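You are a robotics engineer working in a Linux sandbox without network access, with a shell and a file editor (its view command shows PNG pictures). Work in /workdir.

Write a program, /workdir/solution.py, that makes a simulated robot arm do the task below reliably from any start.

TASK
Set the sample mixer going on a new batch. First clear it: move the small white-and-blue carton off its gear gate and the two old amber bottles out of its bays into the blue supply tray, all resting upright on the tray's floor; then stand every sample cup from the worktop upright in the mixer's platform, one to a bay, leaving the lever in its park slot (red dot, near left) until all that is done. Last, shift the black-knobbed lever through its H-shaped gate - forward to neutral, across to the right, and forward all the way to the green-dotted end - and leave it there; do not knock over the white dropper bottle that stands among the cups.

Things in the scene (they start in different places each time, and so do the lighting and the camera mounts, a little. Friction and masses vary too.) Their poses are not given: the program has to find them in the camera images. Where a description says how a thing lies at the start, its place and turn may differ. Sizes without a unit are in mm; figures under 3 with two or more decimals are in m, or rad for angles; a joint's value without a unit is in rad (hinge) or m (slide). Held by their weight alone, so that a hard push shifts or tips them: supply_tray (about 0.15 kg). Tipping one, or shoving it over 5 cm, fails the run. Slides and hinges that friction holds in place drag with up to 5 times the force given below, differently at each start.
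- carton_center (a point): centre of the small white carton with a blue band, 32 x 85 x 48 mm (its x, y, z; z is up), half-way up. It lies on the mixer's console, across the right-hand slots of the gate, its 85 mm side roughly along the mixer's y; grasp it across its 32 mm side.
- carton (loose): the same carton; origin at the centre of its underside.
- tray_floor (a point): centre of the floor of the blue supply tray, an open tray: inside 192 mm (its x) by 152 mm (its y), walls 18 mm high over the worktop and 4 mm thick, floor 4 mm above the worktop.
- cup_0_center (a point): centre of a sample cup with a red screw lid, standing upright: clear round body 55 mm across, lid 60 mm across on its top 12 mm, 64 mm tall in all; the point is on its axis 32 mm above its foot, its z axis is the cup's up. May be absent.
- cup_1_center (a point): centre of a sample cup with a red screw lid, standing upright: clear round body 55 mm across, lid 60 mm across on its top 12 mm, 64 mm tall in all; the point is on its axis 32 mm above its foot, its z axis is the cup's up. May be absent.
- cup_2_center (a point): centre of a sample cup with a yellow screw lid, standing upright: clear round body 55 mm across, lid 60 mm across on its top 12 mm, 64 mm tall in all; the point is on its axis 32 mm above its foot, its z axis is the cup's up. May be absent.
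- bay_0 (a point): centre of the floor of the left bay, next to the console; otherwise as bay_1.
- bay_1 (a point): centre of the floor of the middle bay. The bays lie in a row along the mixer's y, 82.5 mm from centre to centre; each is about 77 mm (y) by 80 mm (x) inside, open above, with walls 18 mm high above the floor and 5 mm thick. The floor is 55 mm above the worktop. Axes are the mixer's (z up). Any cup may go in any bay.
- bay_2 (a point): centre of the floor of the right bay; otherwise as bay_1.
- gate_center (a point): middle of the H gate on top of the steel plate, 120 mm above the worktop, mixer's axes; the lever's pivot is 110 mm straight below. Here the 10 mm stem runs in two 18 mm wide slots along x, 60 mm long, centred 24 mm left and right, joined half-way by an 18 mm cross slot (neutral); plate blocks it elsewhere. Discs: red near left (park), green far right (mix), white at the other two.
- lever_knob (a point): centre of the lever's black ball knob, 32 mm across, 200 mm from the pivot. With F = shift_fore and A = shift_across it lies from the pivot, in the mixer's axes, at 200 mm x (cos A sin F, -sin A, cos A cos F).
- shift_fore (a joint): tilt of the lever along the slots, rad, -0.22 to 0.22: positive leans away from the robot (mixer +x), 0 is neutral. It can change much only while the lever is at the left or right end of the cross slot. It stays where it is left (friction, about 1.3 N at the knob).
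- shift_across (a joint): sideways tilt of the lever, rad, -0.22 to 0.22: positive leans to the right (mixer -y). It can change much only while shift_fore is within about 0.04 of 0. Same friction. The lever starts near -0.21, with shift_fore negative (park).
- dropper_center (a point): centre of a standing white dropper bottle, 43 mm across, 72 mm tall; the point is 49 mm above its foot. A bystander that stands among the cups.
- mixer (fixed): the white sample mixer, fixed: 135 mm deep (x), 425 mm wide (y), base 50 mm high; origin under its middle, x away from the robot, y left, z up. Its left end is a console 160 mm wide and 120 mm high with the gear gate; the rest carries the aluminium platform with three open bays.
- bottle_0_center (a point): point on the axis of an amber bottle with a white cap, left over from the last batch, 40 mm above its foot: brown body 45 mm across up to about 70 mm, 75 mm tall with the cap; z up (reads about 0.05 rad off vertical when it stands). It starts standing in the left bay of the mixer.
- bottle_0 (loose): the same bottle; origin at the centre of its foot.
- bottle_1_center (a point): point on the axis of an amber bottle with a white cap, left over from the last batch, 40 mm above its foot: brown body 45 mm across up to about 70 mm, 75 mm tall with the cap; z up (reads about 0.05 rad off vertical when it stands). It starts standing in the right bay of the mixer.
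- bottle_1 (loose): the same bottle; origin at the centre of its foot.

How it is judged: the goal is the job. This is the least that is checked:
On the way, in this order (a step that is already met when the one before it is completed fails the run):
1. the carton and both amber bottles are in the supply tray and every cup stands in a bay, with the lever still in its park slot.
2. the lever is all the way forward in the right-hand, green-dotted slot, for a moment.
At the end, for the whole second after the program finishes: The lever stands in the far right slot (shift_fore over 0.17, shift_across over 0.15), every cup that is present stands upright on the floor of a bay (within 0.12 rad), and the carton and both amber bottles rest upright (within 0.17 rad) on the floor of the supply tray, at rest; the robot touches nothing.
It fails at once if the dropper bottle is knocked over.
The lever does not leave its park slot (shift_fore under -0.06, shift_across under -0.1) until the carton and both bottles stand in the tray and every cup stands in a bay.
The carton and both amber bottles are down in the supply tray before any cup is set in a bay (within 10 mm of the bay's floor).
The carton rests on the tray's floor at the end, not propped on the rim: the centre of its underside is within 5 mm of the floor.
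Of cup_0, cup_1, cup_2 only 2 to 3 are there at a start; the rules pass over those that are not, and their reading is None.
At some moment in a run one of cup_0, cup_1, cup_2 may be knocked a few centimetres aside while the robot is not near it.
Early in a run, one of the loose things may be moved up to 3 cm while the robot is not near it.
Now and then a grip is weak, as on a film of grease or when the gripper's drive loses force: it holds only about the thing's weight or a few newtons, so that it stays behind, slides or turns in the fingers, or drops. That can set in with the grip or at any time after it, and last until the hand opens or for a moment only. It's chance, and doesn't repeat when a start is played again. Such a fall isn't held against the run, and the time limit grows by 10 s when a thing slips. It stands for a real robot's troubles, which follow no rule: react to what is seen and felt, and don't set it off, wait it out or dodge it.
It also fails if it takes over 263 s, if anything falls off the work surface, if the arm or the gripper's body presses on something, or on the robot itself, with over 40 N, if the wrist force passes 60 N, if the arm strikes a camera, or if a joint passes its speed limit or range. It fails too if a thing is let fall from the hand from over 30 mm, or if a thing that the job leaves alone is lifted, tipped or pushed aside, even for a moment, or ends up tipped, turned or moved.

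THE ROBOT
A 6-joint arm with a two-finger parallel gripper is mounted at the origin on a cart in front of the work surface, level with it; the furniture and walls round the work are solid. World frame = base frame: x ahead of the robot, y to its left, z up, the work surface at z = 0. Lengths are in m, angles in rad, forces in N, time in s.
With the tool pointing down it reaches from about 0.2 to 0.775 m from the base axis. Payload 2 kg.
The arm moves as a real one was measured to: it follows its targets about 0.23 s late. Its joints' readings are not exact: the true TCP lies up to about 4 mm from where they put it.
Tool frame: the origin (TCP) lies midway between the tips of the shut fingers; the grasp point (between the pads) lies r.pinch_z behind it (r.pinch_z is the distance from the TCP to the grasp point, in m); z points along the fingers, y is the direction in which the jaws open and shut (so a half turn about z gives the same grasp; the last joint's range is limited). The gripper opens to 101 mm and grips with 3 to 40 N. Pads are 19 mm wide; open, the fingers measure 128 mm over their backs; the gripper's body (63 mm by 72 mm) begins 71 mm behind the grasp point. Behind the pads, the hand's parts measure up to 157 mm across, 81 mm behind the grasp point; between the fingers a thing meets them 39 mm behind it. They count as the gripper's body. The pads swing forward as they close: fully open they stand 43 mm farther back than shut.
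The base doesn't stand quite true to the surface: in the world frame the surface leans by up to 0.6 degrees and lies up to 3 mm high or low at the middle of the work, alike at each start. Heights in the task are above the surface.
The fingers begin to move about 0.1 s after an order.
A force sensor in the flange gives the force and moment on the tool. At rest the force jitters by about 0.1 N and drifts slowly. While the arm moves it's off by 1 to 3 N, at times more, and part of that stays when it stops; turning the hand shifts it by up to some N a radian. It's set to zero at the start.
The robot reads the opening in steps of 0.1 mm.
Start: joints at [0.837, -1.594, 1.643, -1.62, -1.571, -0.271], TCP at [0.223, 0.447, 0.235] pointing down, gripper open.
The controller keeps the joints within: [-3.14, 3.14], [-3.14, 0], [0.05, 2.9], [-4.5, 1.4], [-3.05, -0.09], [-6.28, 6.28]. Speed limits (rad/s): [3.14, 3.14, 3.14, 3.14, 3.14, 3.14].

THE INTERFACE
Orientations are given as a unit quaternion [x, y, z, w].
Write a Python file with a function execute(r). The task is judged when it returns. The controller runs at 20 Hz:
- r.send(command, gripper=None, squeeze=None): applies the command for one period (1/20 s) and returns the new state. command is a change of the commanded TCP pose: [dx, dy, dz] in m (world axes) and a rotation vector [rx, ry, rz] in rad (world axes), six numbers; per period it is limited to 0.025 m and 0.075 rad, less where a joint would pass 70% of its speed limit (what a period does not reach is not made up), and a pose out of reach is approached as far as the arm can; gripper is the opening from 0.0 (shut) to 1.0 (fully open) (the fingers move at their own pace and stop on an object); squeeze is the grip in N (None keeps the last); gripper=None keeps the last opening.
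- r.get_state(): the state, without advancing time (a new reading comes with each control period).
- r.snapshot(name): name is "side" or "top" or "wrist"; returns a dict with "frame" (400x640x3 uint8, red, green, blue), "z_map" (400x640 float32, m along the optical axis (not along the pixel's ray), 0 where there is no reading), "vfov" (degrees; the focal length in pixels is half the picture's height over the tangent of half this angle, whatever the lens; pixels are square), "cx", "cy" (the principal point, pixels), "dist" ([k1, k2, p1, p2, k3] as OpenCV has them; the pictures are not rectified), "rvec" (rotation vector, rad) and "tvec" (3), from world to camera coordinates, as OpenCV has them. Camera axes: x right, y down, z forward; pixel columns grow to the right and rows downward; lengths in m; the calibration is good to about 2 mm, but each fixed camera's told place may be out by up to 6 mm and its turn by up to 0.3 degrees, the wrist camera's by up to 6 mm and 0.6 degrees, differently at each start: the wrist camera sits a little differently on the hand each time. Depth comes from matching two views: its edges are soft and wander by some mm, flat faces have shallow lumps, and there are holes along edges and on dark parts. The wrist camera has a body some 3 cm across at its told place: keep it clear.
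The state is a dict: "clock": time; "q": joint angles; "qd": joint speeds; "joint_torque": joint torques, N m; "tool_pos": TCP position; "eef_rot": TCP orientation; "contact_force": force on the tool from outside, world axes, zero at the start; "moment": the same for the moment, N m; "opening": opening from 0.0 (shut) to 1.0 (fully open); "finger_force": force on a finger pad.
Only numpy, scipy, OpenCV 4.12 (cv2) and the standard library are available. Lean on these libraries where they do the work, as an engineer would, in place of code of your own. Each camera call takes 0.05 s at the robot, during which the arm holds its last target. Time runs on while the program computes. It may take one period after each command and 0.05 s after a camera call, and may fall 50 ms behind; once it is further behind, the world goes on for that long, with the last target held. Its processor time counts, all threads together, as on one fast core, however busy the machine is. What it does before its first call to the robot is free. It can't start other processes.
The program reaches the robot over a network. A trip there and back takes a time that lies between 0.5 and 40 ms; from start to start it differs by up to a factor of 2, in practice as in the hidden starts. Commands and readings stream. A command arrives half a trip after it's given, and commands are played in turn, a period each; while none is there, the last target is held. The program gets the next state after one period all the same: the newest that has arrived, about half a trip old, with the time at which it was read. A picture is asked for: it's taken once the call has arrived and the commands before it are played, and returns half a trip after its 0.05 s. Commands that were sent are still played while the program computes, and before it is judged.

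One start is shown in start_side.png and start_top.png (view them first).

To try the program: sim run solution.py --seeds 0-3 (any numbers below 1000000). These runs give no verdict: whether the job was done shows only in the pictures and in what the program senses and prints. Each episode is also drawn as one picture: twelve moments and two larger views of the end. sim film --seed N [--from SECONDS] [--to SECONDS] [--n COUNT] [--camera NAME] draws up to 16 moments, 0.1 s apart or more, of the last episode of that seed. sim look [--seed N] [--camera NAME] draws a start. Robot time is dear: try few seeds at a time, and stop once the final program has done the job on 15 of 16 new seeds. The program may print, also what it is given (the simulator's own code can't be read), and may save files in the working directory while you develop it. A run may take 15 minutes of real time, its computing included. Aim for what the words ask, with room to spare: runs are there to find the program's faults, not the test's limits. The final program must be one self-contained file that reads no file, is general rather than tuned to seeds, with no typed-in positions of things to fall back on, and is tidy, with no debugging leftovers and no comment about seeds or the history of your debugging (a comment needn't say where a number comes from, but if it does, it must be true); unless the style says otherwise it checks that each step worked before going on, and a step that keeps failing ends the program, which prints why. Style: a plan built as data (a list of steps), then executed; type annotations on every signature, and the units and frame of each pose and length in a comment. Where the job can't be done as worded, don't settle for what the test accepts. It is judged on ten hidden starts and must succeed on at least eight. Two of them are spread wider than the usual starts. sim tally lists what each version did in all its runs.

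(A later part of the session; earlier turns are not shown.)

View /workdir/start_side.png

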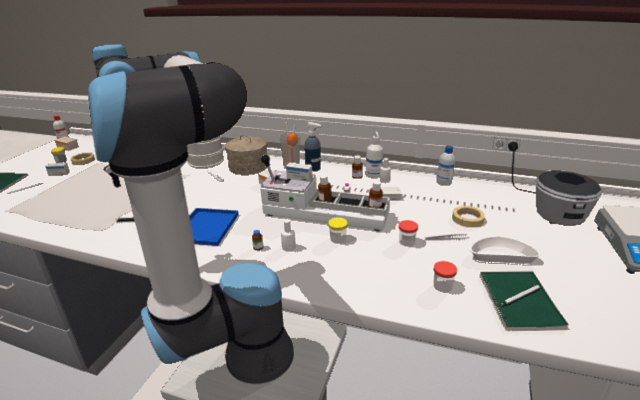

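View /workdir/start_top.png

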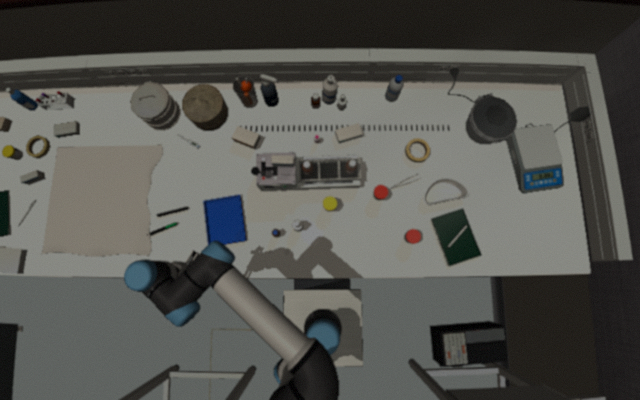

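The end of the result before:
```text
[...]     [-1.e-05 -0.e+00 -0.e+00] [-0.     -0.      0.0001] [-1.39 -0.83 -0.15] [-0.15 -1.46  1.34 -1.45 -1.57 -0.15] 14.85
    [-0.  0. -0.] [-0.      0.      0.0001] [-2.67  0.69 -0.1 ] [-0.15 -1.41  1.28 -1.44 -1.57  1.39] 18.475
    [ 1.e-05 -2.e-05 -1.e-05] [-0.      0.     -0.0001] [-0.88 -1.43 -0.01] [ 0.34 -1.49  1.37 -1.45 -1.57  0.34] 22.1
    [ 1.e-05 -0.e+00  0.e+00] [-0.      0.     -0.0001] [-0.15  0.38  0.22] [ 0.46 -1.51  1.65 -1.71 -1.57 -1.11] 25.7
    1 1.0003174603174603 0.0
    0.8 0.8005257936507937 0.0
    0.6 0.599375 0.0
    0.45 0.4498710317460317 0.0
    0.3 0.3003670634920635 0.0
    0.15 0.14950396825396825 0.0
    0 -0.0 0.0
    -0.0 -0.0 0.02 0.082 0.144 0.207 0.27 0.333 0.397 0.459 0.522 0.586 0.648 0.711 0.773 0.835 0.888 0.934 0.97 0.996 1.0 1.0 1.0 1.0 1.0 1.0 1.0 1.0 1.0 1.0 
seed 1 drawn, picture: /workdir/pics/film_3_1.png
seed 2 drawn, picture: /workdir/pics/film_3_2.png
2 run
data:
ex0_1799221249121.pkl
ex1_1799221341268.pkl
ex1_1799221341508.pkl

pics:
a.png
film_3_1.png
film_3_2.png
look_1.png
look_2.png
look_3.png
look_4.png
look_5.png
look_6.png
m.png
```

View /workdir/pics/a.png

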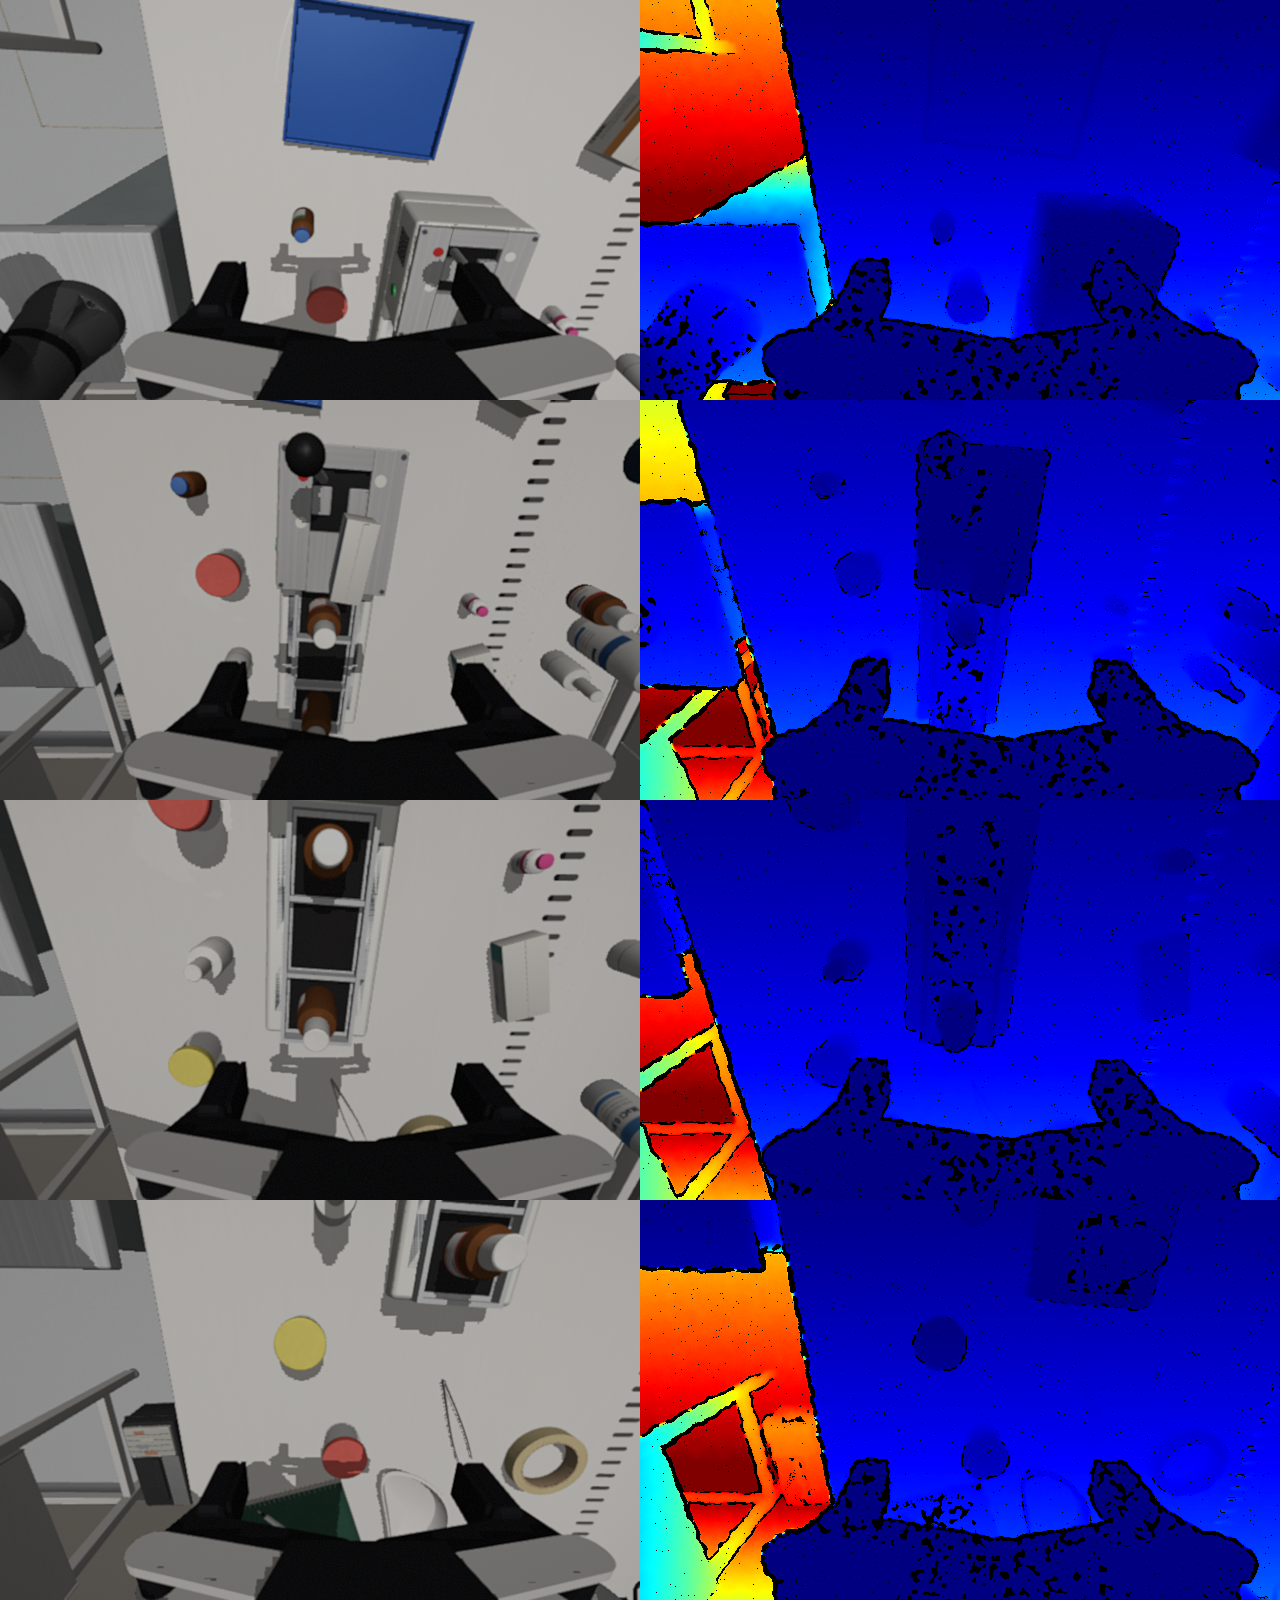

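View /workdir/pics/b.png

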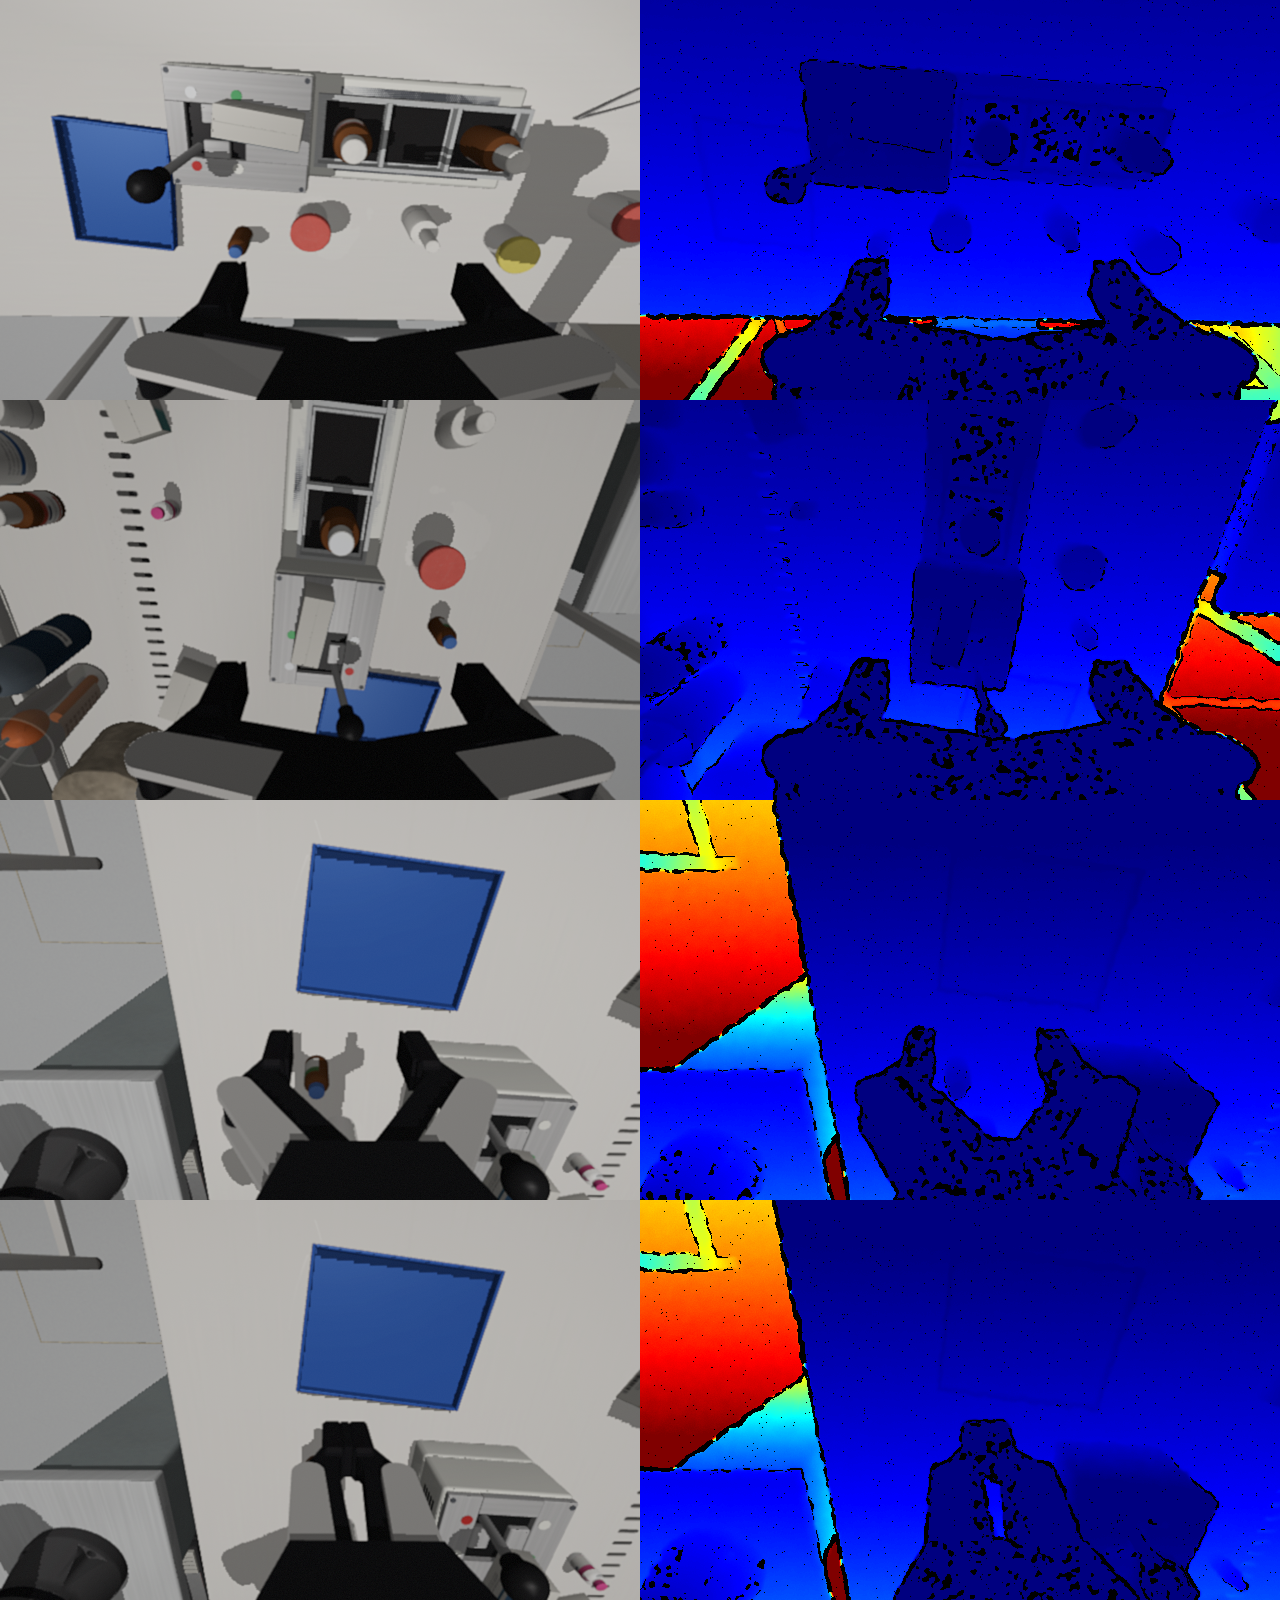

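```bash
cd /workdir; cat > g.py <<'E'
import cv2,numpy as np,pickle,glob,sys
from scipy.spatial.transform import Rotation as R
def cloud(s):
    f=200/np.tan(np.radians(s['vfov'])/2); K=np.array([[f,0,s['cx']],[0,f,s['cy']],[0,0,1]])
    uv=np.stack(np.meshgrid(np.arange(640.),np.arange(400.)),-1).reshape(-1,1,2)
    n=cv2.undistortPoints(uv,K,s['dist']).reshape(400,640,2)
    pc=np.dstack([n,np.ones((400,640))])*s['z_map'][...,None]
    Rm=R.from_rotvec(s['rvec']).as_matrix()
    return (pc-s['tvec'])@Rm
def ortho(P,C,x0,x1,y0,y1,res,zr=(-.01,.22),k=2):
    H=int((x1-x0)/res);W=int((y1-y0)/res)
    i=((x1-P[:,0])/res).astype(int);j=((y1-P[:,1])/res).astype(int)
    m=(i>=0)&(i<H-k)&(j>=0)&(j<W-k)&(P[:,2]<zr[1]); o=np.argsort(P[m,2]); i=i[m][o];j=j[m][o]
    im=np.zeros((H,W,3),np.uint8); z=np.full((H,W),-1.)
    for a in range(k):
      for b in range(k):
        w=P[m,2][o]>z[i+a,j+b]
        im[i[w]+a,j[w]+b]=C[m][o][w][:,::-1]; z[i[w]+a,j[w]+b]=P[m,2][o][w]
    zz=cv2.applyColorMap(np.uint8(np.clip((z-zr[0])/(zr[1]-zr[0]),0,1)*255),cv2.COLORMAP_TURBO); zz[z<-.5]=0
    return im,zz
E
cat > v2.py <<'E'
from g import *
for fn in sorted(glob.glob('data/ex1*')):
    sh,log=pickle.load(open(fn,'rb'))
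    rows=[]
    for k,s in enumerate(sh[:11]):
        P=cloud(s); m=s['z_map']>0; P=P[m]; C=s['frame'][m]
        t=(abs(P[:,2])<.02)&(P[:,0]>.3)&(P[:,0]<.8)&(abs(P[:,1])<.5)
        for it in range(4):
            A=np.c_[P[:,0]-.5,P[:,1],np.ones(len(P))]; c=np.linalg.lstsq(A[t],P[t,2],rcond=None)[0]; e=P[:,2]-A@c; t&=abs(e)<3*e[t].std()
        print(k,s['n'],np.round(c,4),e[t].std())
        if k in(0,4,5,8): rows.append(np.hstack(ortho(P,C,.35,.7,-.35,.45,.001,k=4 if k==0 else 2)))
    if fn==sorted(glob.glob('data/ex1*'))[0]: cv2.imwrite('pics/a.png',np.vstack(rows))
    rows=[]
    for s in sh[10:]:
        P=cloud(s); m=(s['z_map']>0)&(s['z_map']<.25); T=(P[m]-s['s']['tool_pos'])@R.from_quat(s['s']['eef_rot']).as_matrix()
        C=s['frame'][m]; w=s['s']['opening']*.101
        a=T[(T[:,1]>0)&(T[:,2]>-.06)];b=T[(T[:,1]<0)&(T[:,2]>-.06)]
        print(round(w,4),np.percentile(T[:,2],99.8).round(4))
        Q=np.c_[T[:,2],T[:,1],T[:,0]]
        rows.append(np.hstack(ortho(Q,C*2,-.1,.02,-.09,.09,.0005,zr=(-.02,.04))))
    s=sh[10];Rm=R.from_rotvec(s['rvec']).as_matrix(); c=-Rm.T@s['tvec'];Rt=R.from_quat(s['s']['eef_rot']).as_matrix(); print(Rt.T@(c-s['s']['tool_pos']), Rt.T@Rm.T)
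    cv2.imwrite('pics/b.png',np.vstack([np.hstack([rows[0],rows[1]]),np.hstack([rows[2],rows[3]]),np.hstack([rows[4],rows[6]])]))
E
python3 v2.py
```

View /workdir/pics/a.png

View /workdir/pics/b.png

```text
0 top [-0.0079 -0.0023  0.0057] 0.004505464308931648
1 side [ 0.0014 -0.0036  0.0024] 0.00512729669676235
2 wrist [ 0.0148 -0.0014  0.003 ] 0.002141958396008514
3 wrist [-0.0007  0.0011 -0.0005] 0.0018669746884101368
4 wrist [ 0.0027 -0.005  -0.0012] 0.0010452015169918607
5 wrist [ 0.0024 -0.0063 -0.0011] 0.0009375958298129095
6 wrist [ 0.0015 -0.0078 -0.0001] 0.0009500532416608178
7 wrist [ 0.0023 -0.0062  0.0008] 0.0009392437742510772
8 wrist [-0.004  -0.0104  0.    ] 0.0013840133093994738
9 wrist [-0.0089 -0.0038 -0.0002] 0.0012646551621382455
10 wrist [-0.0001 -0.0019  0.0001] 0.0018727116634835578
0.101 -0.022
0.0809 0.0022
0.0605 0.0101
0.0454 0.0114
0.0303 0.0159
0.0151 0.0192
-0.0 0.0176
[ 0.09080899 -0.01411112 -0.17349331] [[ 3.40563012e-06 -9.15983012e-01 -4.01217051e-01]
 [ 9.99999976e-01 -8.54210788e-05  2.03505526e-04]
 [-2.20679998e-04 -4.01217042e-01  9.15982989e-01]]
0 top [-0.0068 -0.0015  0.0025] 0.0044557764174787415
1 side [-0.0063 -0.0088 -0.0029] 0.0038631941544902057
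2 wrist [-0.0019  0.0031 -0.002 ] 0.0017013967251001273
3 wrist [-0.0082 -0.0024 -0.0006] 0.0015075046408435176
4 wrist [-0.005  -0.0079 -0.0005] 0.0010169487155046633
5 wrist [-0.0052 -0.0089 -0.0008] 0.000936717484593941
6 wrist [-0.0062 -0.0107 -0.0015] 0.0009508382024096511
7 wrist [-0.0051 -0.0086  0.0002] 0.0009355772288559078
8 wrist [-0.0049 -0.0023 -0.0005] 0.0012750124343219814
9 wrist [ 0.0003 -0.0034 -0.0011] 0.0010462552244615397
10 wrist [-0.0092  0.0014 -0.0018] 0.0016902401376248841
0.101 0.0177
0.0809 0.0184
0.0605 0.0189
0.0454 0.0203
0.0303 0.0199
0.0151 0.0205
-0.0 0.0201
[ 0.09079949 -0.01411714 -0.17350924] [[ 3.38348831e-06 -9.15985241e-01 -4.01211962e-01]
 [ 9.99999973e-01 -8.97338159e-05  2.13299571e-04]
 [-2.31381539e-04 -4.01211952e-01  9.15985216e-01]]
```

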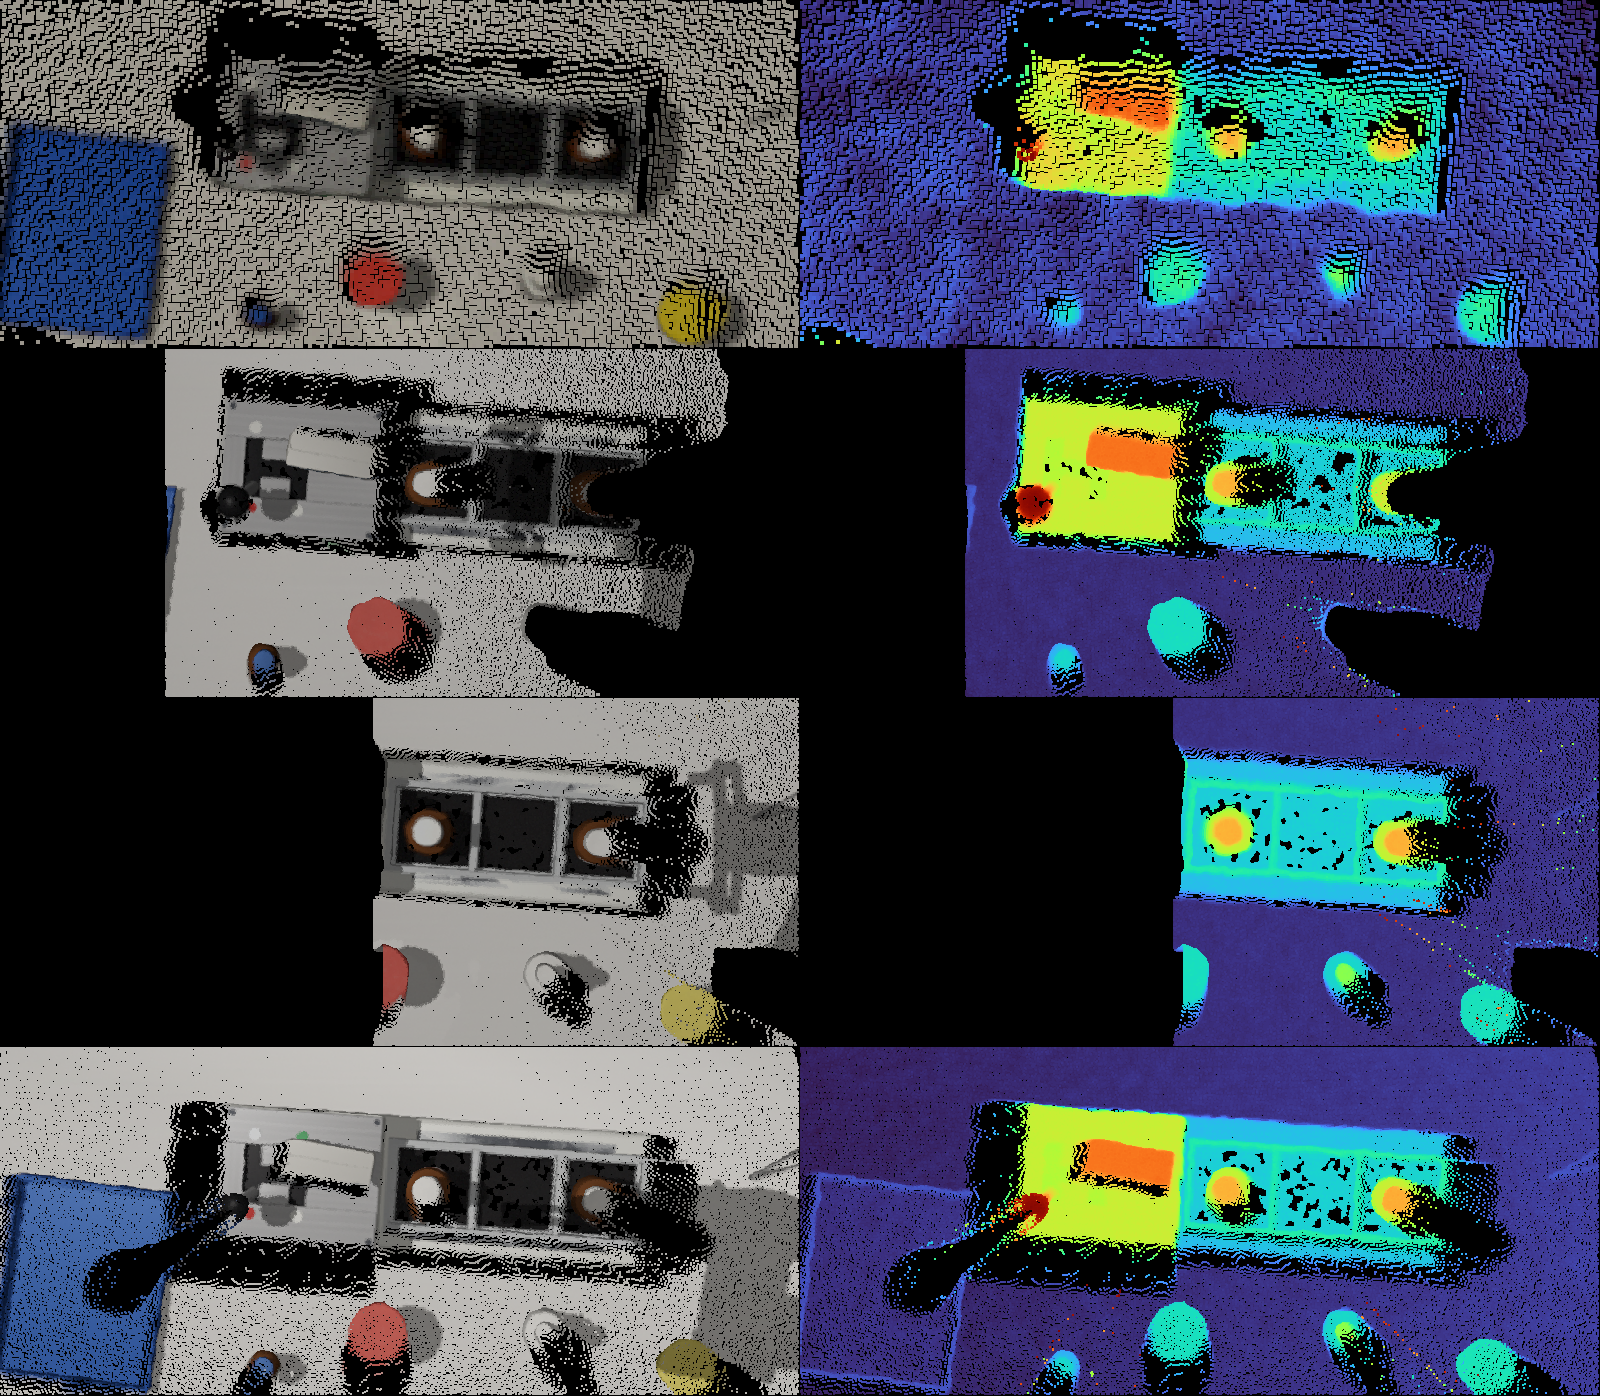

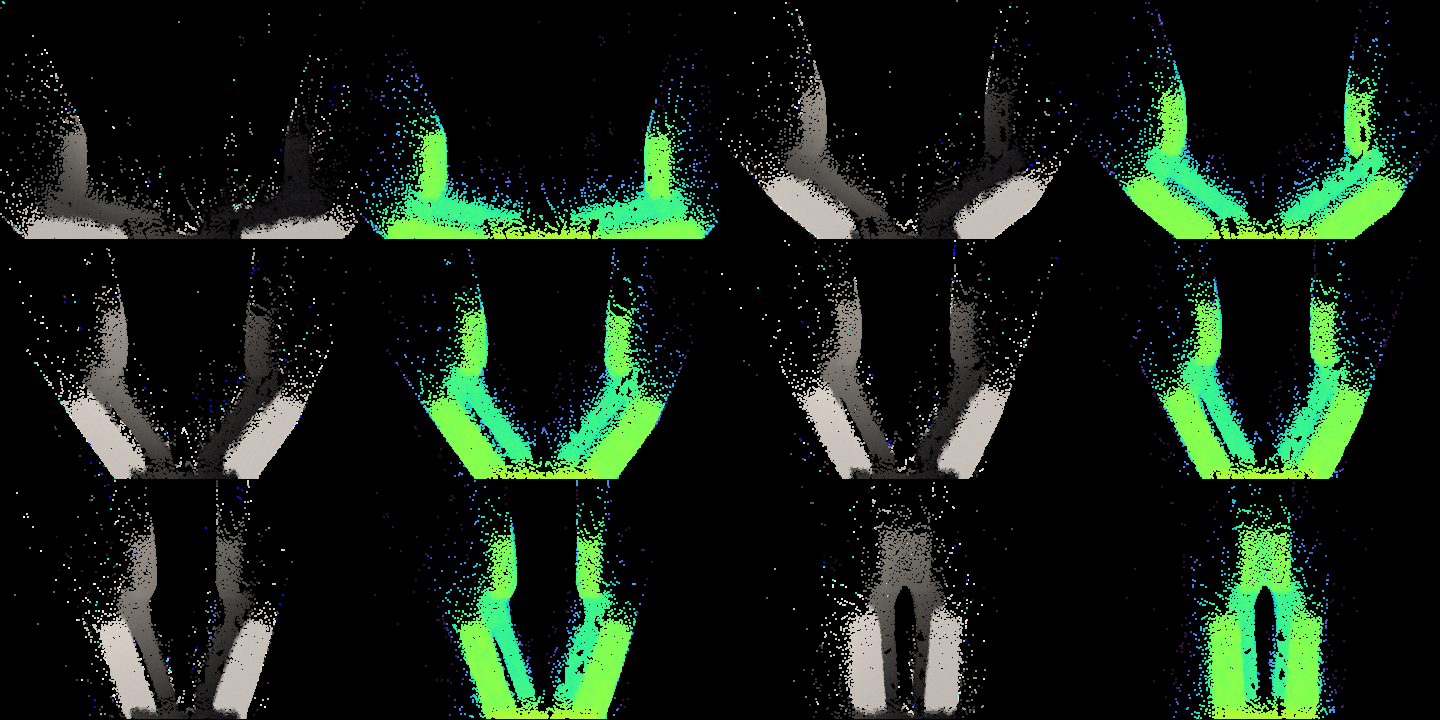

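```bash
cd /workdir; cat > v3.py <<'E'
from g import *
from scipy.optimize import least_squares
from scipy.special import expit
def level(s):
    P=cloud(s); z=s['z_map']; gx=cv2.Sobel(z,-1,1,0)/8; gy=cv2.Sobel(z,-1,0,1)/8
    m=(cv2.erode((z>0).astype(np.uint8),np.ones((3,3)))>0)&(np.hypot(gx,gy)<z/320*2.5); P=P[m]; C=s['frame'][m]
    t=(abs(P[:,2])<.02)&(P[:,0]>.3)&(P[:,0]<.8)&(abs(P[:,1])<.5)
    for it in range(4):
        A=np.c_[P[:,0]-.5,P[:,1],np.ones(len(P))]; c=np.linalg.lstsq(A[t],P[t,2],rcond=None)[0]; e=P[:,2]-A@c; t&=abs(e)<3*e[t].std()
    P[:,2]=e; return P,C
def loc(P,p):
    c,s=np.cos(p[2]),np.sin(p[2]); d=P[:,:2]-p[:2]; return np.c_[d@[c,s],d@[-s,c]]
def box(q,cy,hx,hy,s): return expit((hx-abs(q[:,0]))/s)*expit((hy-abs(q[:,1]-cy))/s)
def model(q,s): return .05*box(q,0,.0675,.2125,s)+.07*box(q,.1325,.0675,.08,s)
def rect(s,p,h):
    f=200/np.tan(np.radians(s['vfov'])/2); K=np.array([[f,0,s['cx']],[0,f,s['cy']],[0,0,1]])
    Y,X=np.meshgrid(.24-np.arange(1440)/3000,.08-np.arange(480)/3000); c,n=np.cos(p[2]),np.sin(p[2])
    W=np.dstack([p[0]+c*X-n*Y,p[1]+n*X+c*Y,X*0+h]); uv=cv2.projectPoints(W.reshape(-1,3),s['rvec'],s['tvec'],K,s['dist'])[0].reshape(480,1440,2).astype('f4')
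    return cv2.remap(s['frame'][...,::-1],uv,None,cv2.INTER_CUBIC)
if __name__=='__main__':
  rows=[]
  for fn,g in zip(sorted(glob.glob('data/ex1*')),([.56,.03,-.05],[.65,.08,.05])):
    sh,log=pickle.load(open(fn,'rb'))
    for k in(4,5,8,9):
        P,C=level(sh[k]); p=np.array(g); 
        for s in(.015,.005,.002):
            q=loc(P,p); m=(abs(q[:,0])<.1)&(abs(q[:,1])<.25)&(P[:,2]<.2); Q=P[m][::3]
            p=least_squares(lambda p:model(loc(Q,p),s)-Q[:,2],p,loss='soft_l1',f_scale=.005).x
        q=loc(P,p); m=(abs(q[:,0])<.06)&(abs(q[:,1]-.13)<.07)
        print(k,p.round(4),np.median(P[m,2]).round(4),np.median(P[m&(P[:,2]>.16)&(P[:,2]<.18),2]) if k!=5 else 0)
        if k==8:
            a=rect(sh[k],p,.12);b=rect(sh[k],p,.073); a[:,570:]=b[:,570:]
            for y in range(0,1441,60): a[235:245,y]=(0,255,255)
            a[240,::4]=(0,255,255); rows.append(a)
            rows.append(ortho(np.c_[q,P[:,2]],C,-.08,.08,-.24,.24,1/3000,zr=(.04,.135),k=5)[1][:480,:1440])
        if k==5:
            m=(P[:,2]>.126)&(P[:,2]<.14)&(abs(q[:,1])<.04)&(abs(q[:,0])<.04); c=P[m,:2].mean(0); print('cap',np.median(P[m,2]))
            r=np.linalg.norm(P[:,:2]-c,axis=1); print([(int(a*1000),round(np.median(P[(r>a)&(r<a+.002),2]),4)) for a in np.arange(0,.026,.002)])
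  w=min(r.shape[1] for r in rows); cv2.imwrite('pics/a.png',np.vstack([r[:,:w] for r in rows]))
E
python3 v3.py
```

View /workdir/pics/a.png

```text
4 [ 0.5697  0.0186 -0.0685] 0.3878 0.1679226820211218
5 [ 0.5697  0.0173 -0.0655] nan 0
cap nan
[(0, np.float64(nan)), (2, np.float64(nan)), (4, np.float64(nan)), (6, np.float64(nan)), (8, np.float64(nan)), (10, np.float64(nan)), (12, np.float64(nan)), (14, np.float64(nan)), (16, np.float64(nan)), (18, np.float64(nan)), (20, np.float64(nan)), (22, np.float64(nan)), (24, np.float64(nan))]
8 [ 0.5607  0.0166 -0.0724] 0.1674 0.16769010736827122
numpy/_core/fromnumeric.py:3860: RuntimeWarning: Mean of empty slice.
  return _methods._mean(a, axis=axis, dtype=dtype,
numpy/_core/_methods.py:144: RuntimeWarning: invalid value encountered in scalar divide
  ret = ret.dtype.type(ret / rcount)
/workdir/v3.py:37: RuntimeWarning: Mean of empty slice.
  m=(P[:,2]>.126)&(P[:,2]<.14)&(abs(q[:,1])<.04)&(abs(q[:,0])<.04); c=P[m,:2].mean(0); print('cap',np.median(P[m,2]))
numpy/_core/_methods.py:136: RuntimeWarning: invalid value encountered in divide
  ret = um.true_divide(
Traceback (most recent call last):
  File "/workdir/v3.py", line 33, in <module>
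    for y in range(0,1441,60): a[235:245,y]=(0,255,255)
                               ~^^^^^^^^^^^
IndexError: index 1440 is out of bounds for axis 1 with size 1440
```

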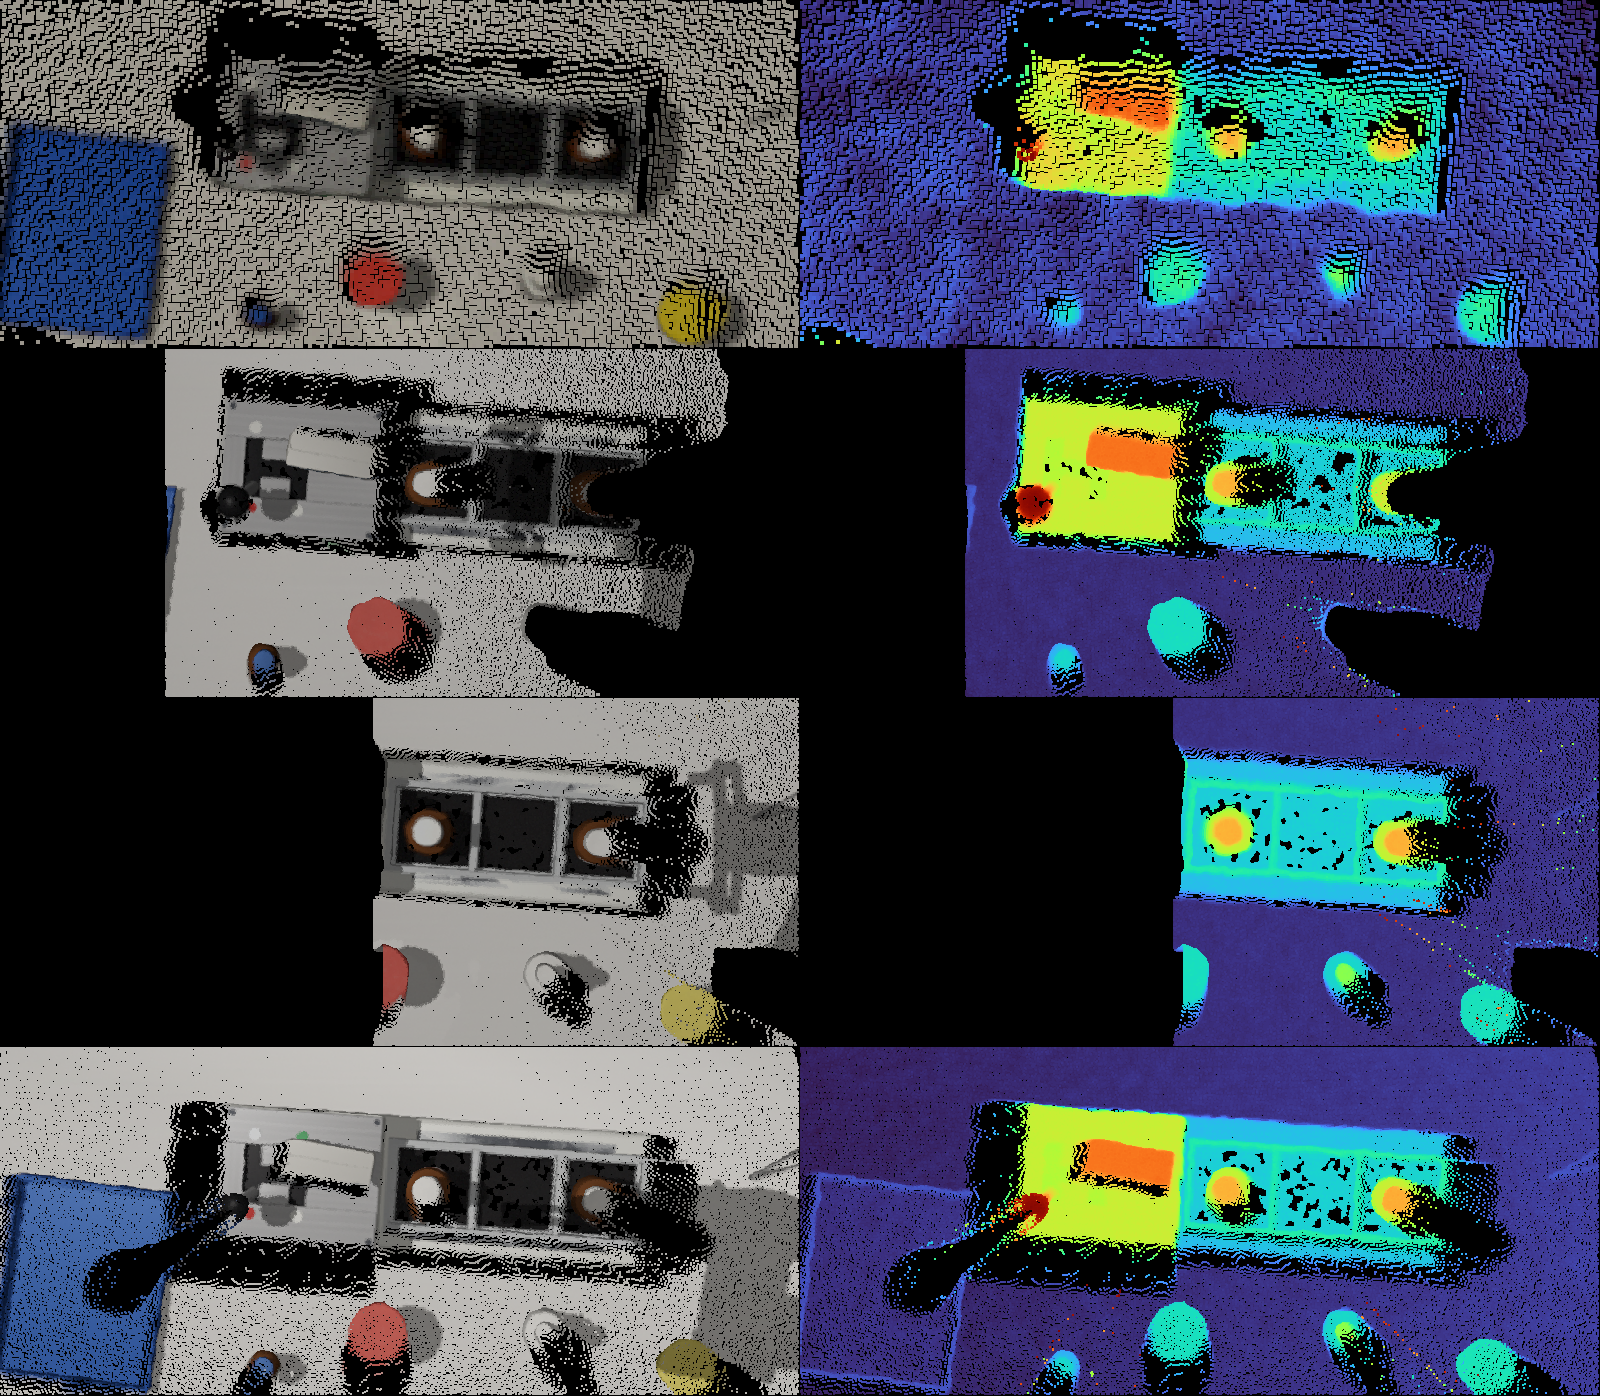

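```bash
cd /workdir; sed -i 's/range(0,1441,60)/range(0,1440,60)/; s/(P\[:,2\]>.126)&(P\[:,2\]<.14)/(P[:,2]>.14)\&(P[:,2]<.17)/' v3.py; python3 v3.py 2>&1 | grep -v -i warn
```

View /workdir/pics/a.png

```text
  return _methods._mean(a, axis=axis, dtype=dtype,
  ret = ret.dtype.type(ret / rcount)
4 [ 0.5697  0.0186 -0.0685] 0.3878 0.1679226820211218
5 [ 0.5697  0.0173 -0.0655] nan 0
cap 0.14704008444742092
[(0, np.float64(0.1472)), (2, np.float64(0.147)), (4, np.float64(0.147)), (6, np.float64(0.1471)), (8, np.float64(0.1471)), (10, np.float64(0.1469)), (12, np.float64(0.1469)), (14, np.float64(0.1175)), (16, np.float64(0.1168)), (18, np.float64(0.1163)), (20, np.float64(0.1162)), (22, np.float64(nan)), (24, np.float64(nan))]
8 [ 0.5607  0.0166 -0.0724] 0.1674 0.16769010736827122
9 [ 0.5618  0.0246 -0.0729] 0.1199 0.1677354660584448
4 [0.671  0.0624 0.072 ] 0.1219 0.1684579956284783
5 [0.6707 0.056  0.0744] nan 0
cap 0.14608364059336124
[(0, np.float64(0.1469)), (2, np.float64(0.1453)), (4, np.float64(0.1298)), (6, np.float64(0.1184)), (8, np.float64(0.1169)), (10, np.float64(0.1164)), (12, np.float64(0.1156)), (14, np.float64(0.1012)), (16, np.float64(0.0619)), (18, np.float64(0.0571)), (20, np.float64(0.0567)), (22, np.float64(0.0564)), (24, np.float64(0.0562))]
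8 [0.6673 0.0696 0.0786] 0.1207 0.16811738676015578
9 [0.6767 0.0693 0.0737] 0.1205 0.16822409134301497
```

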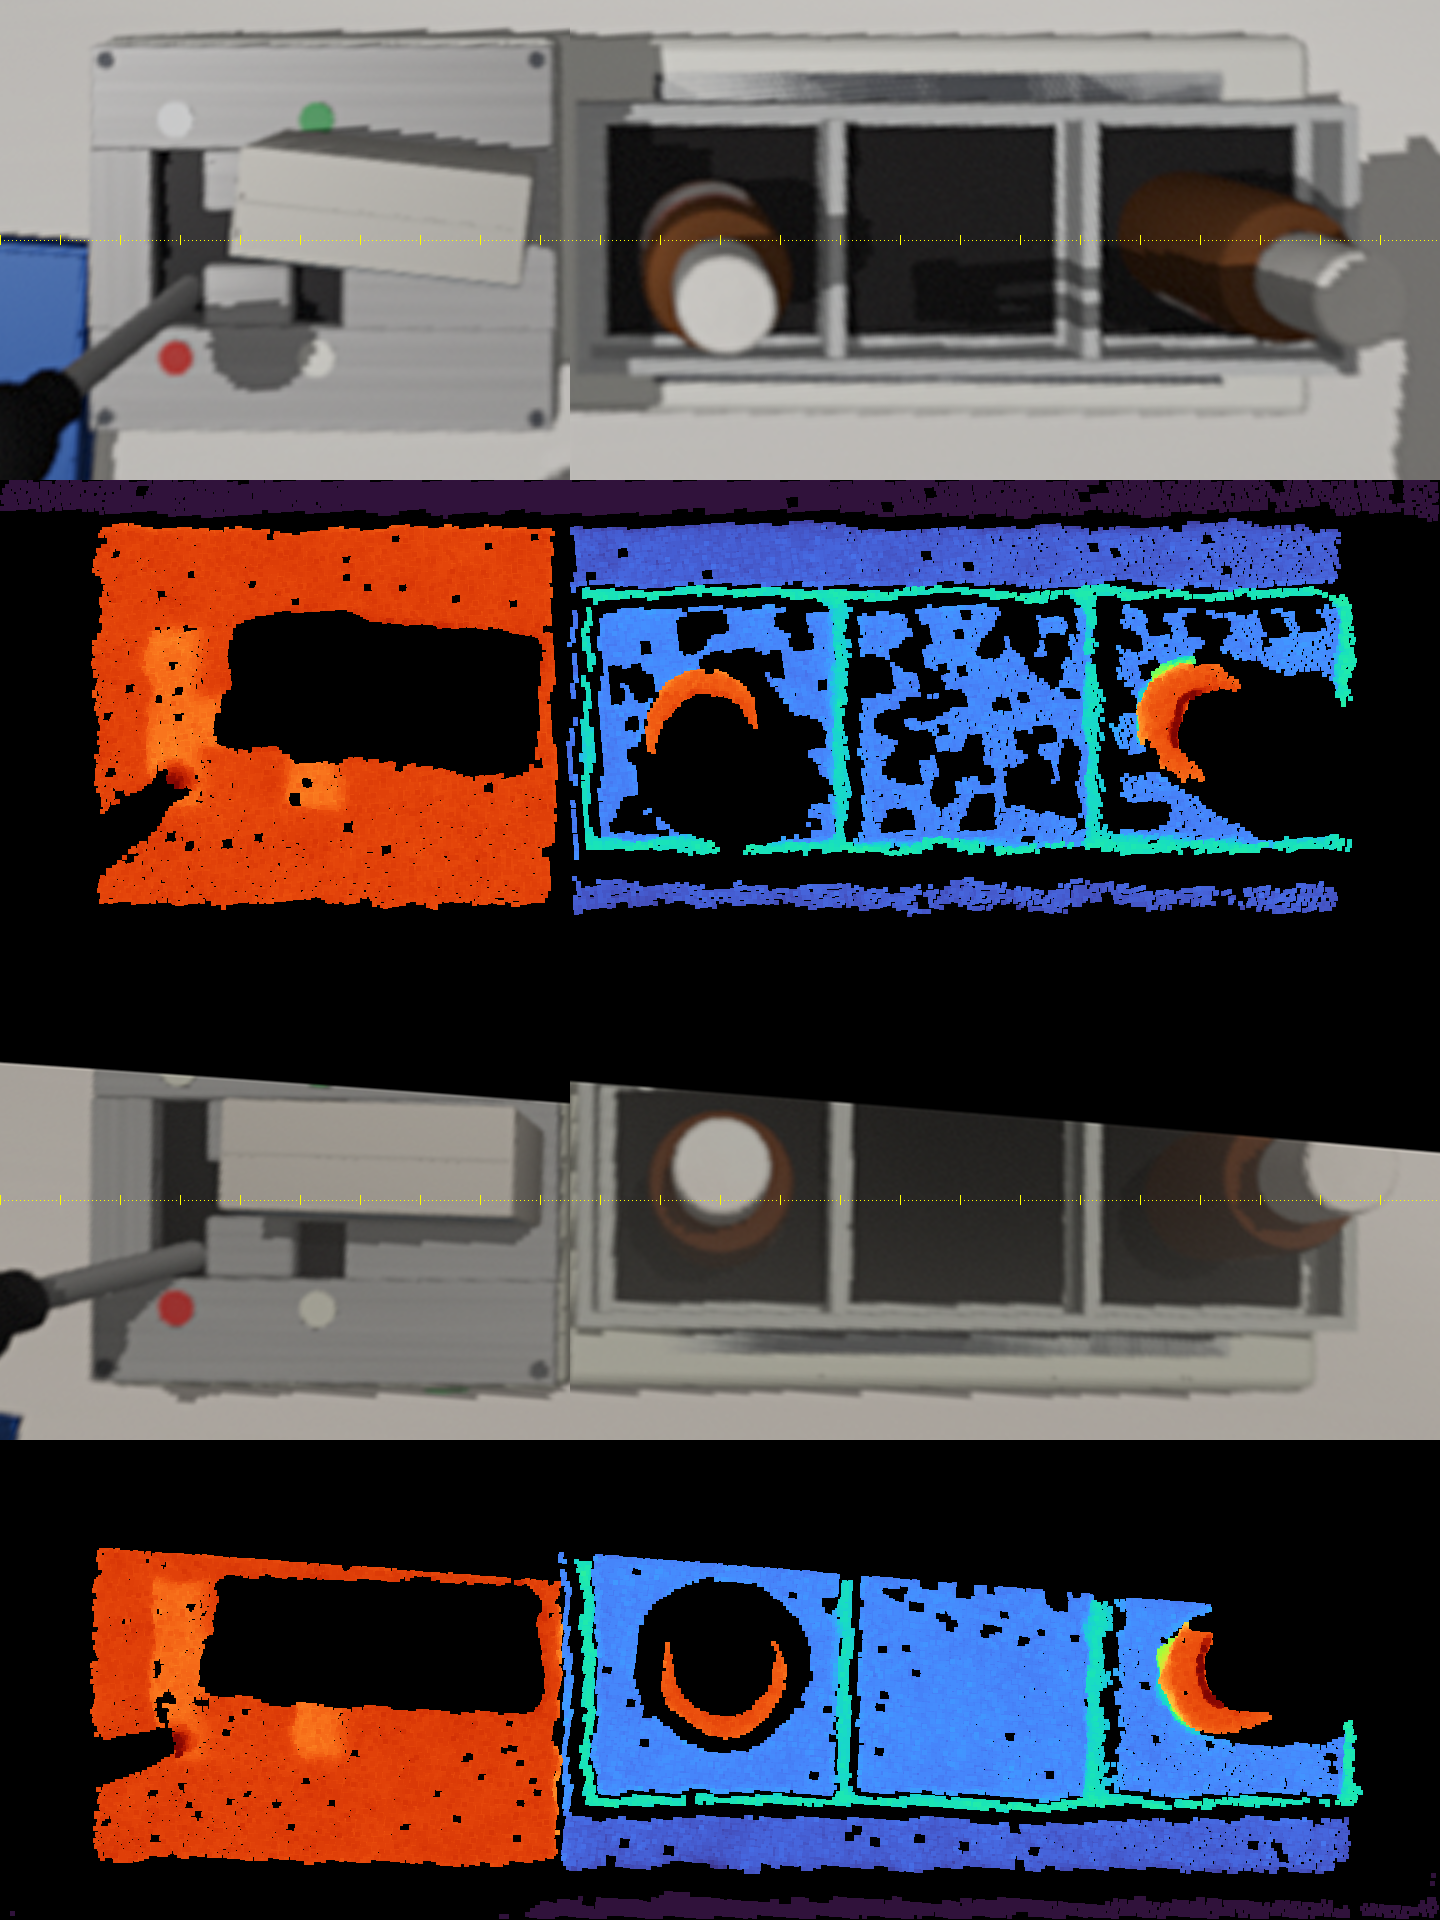

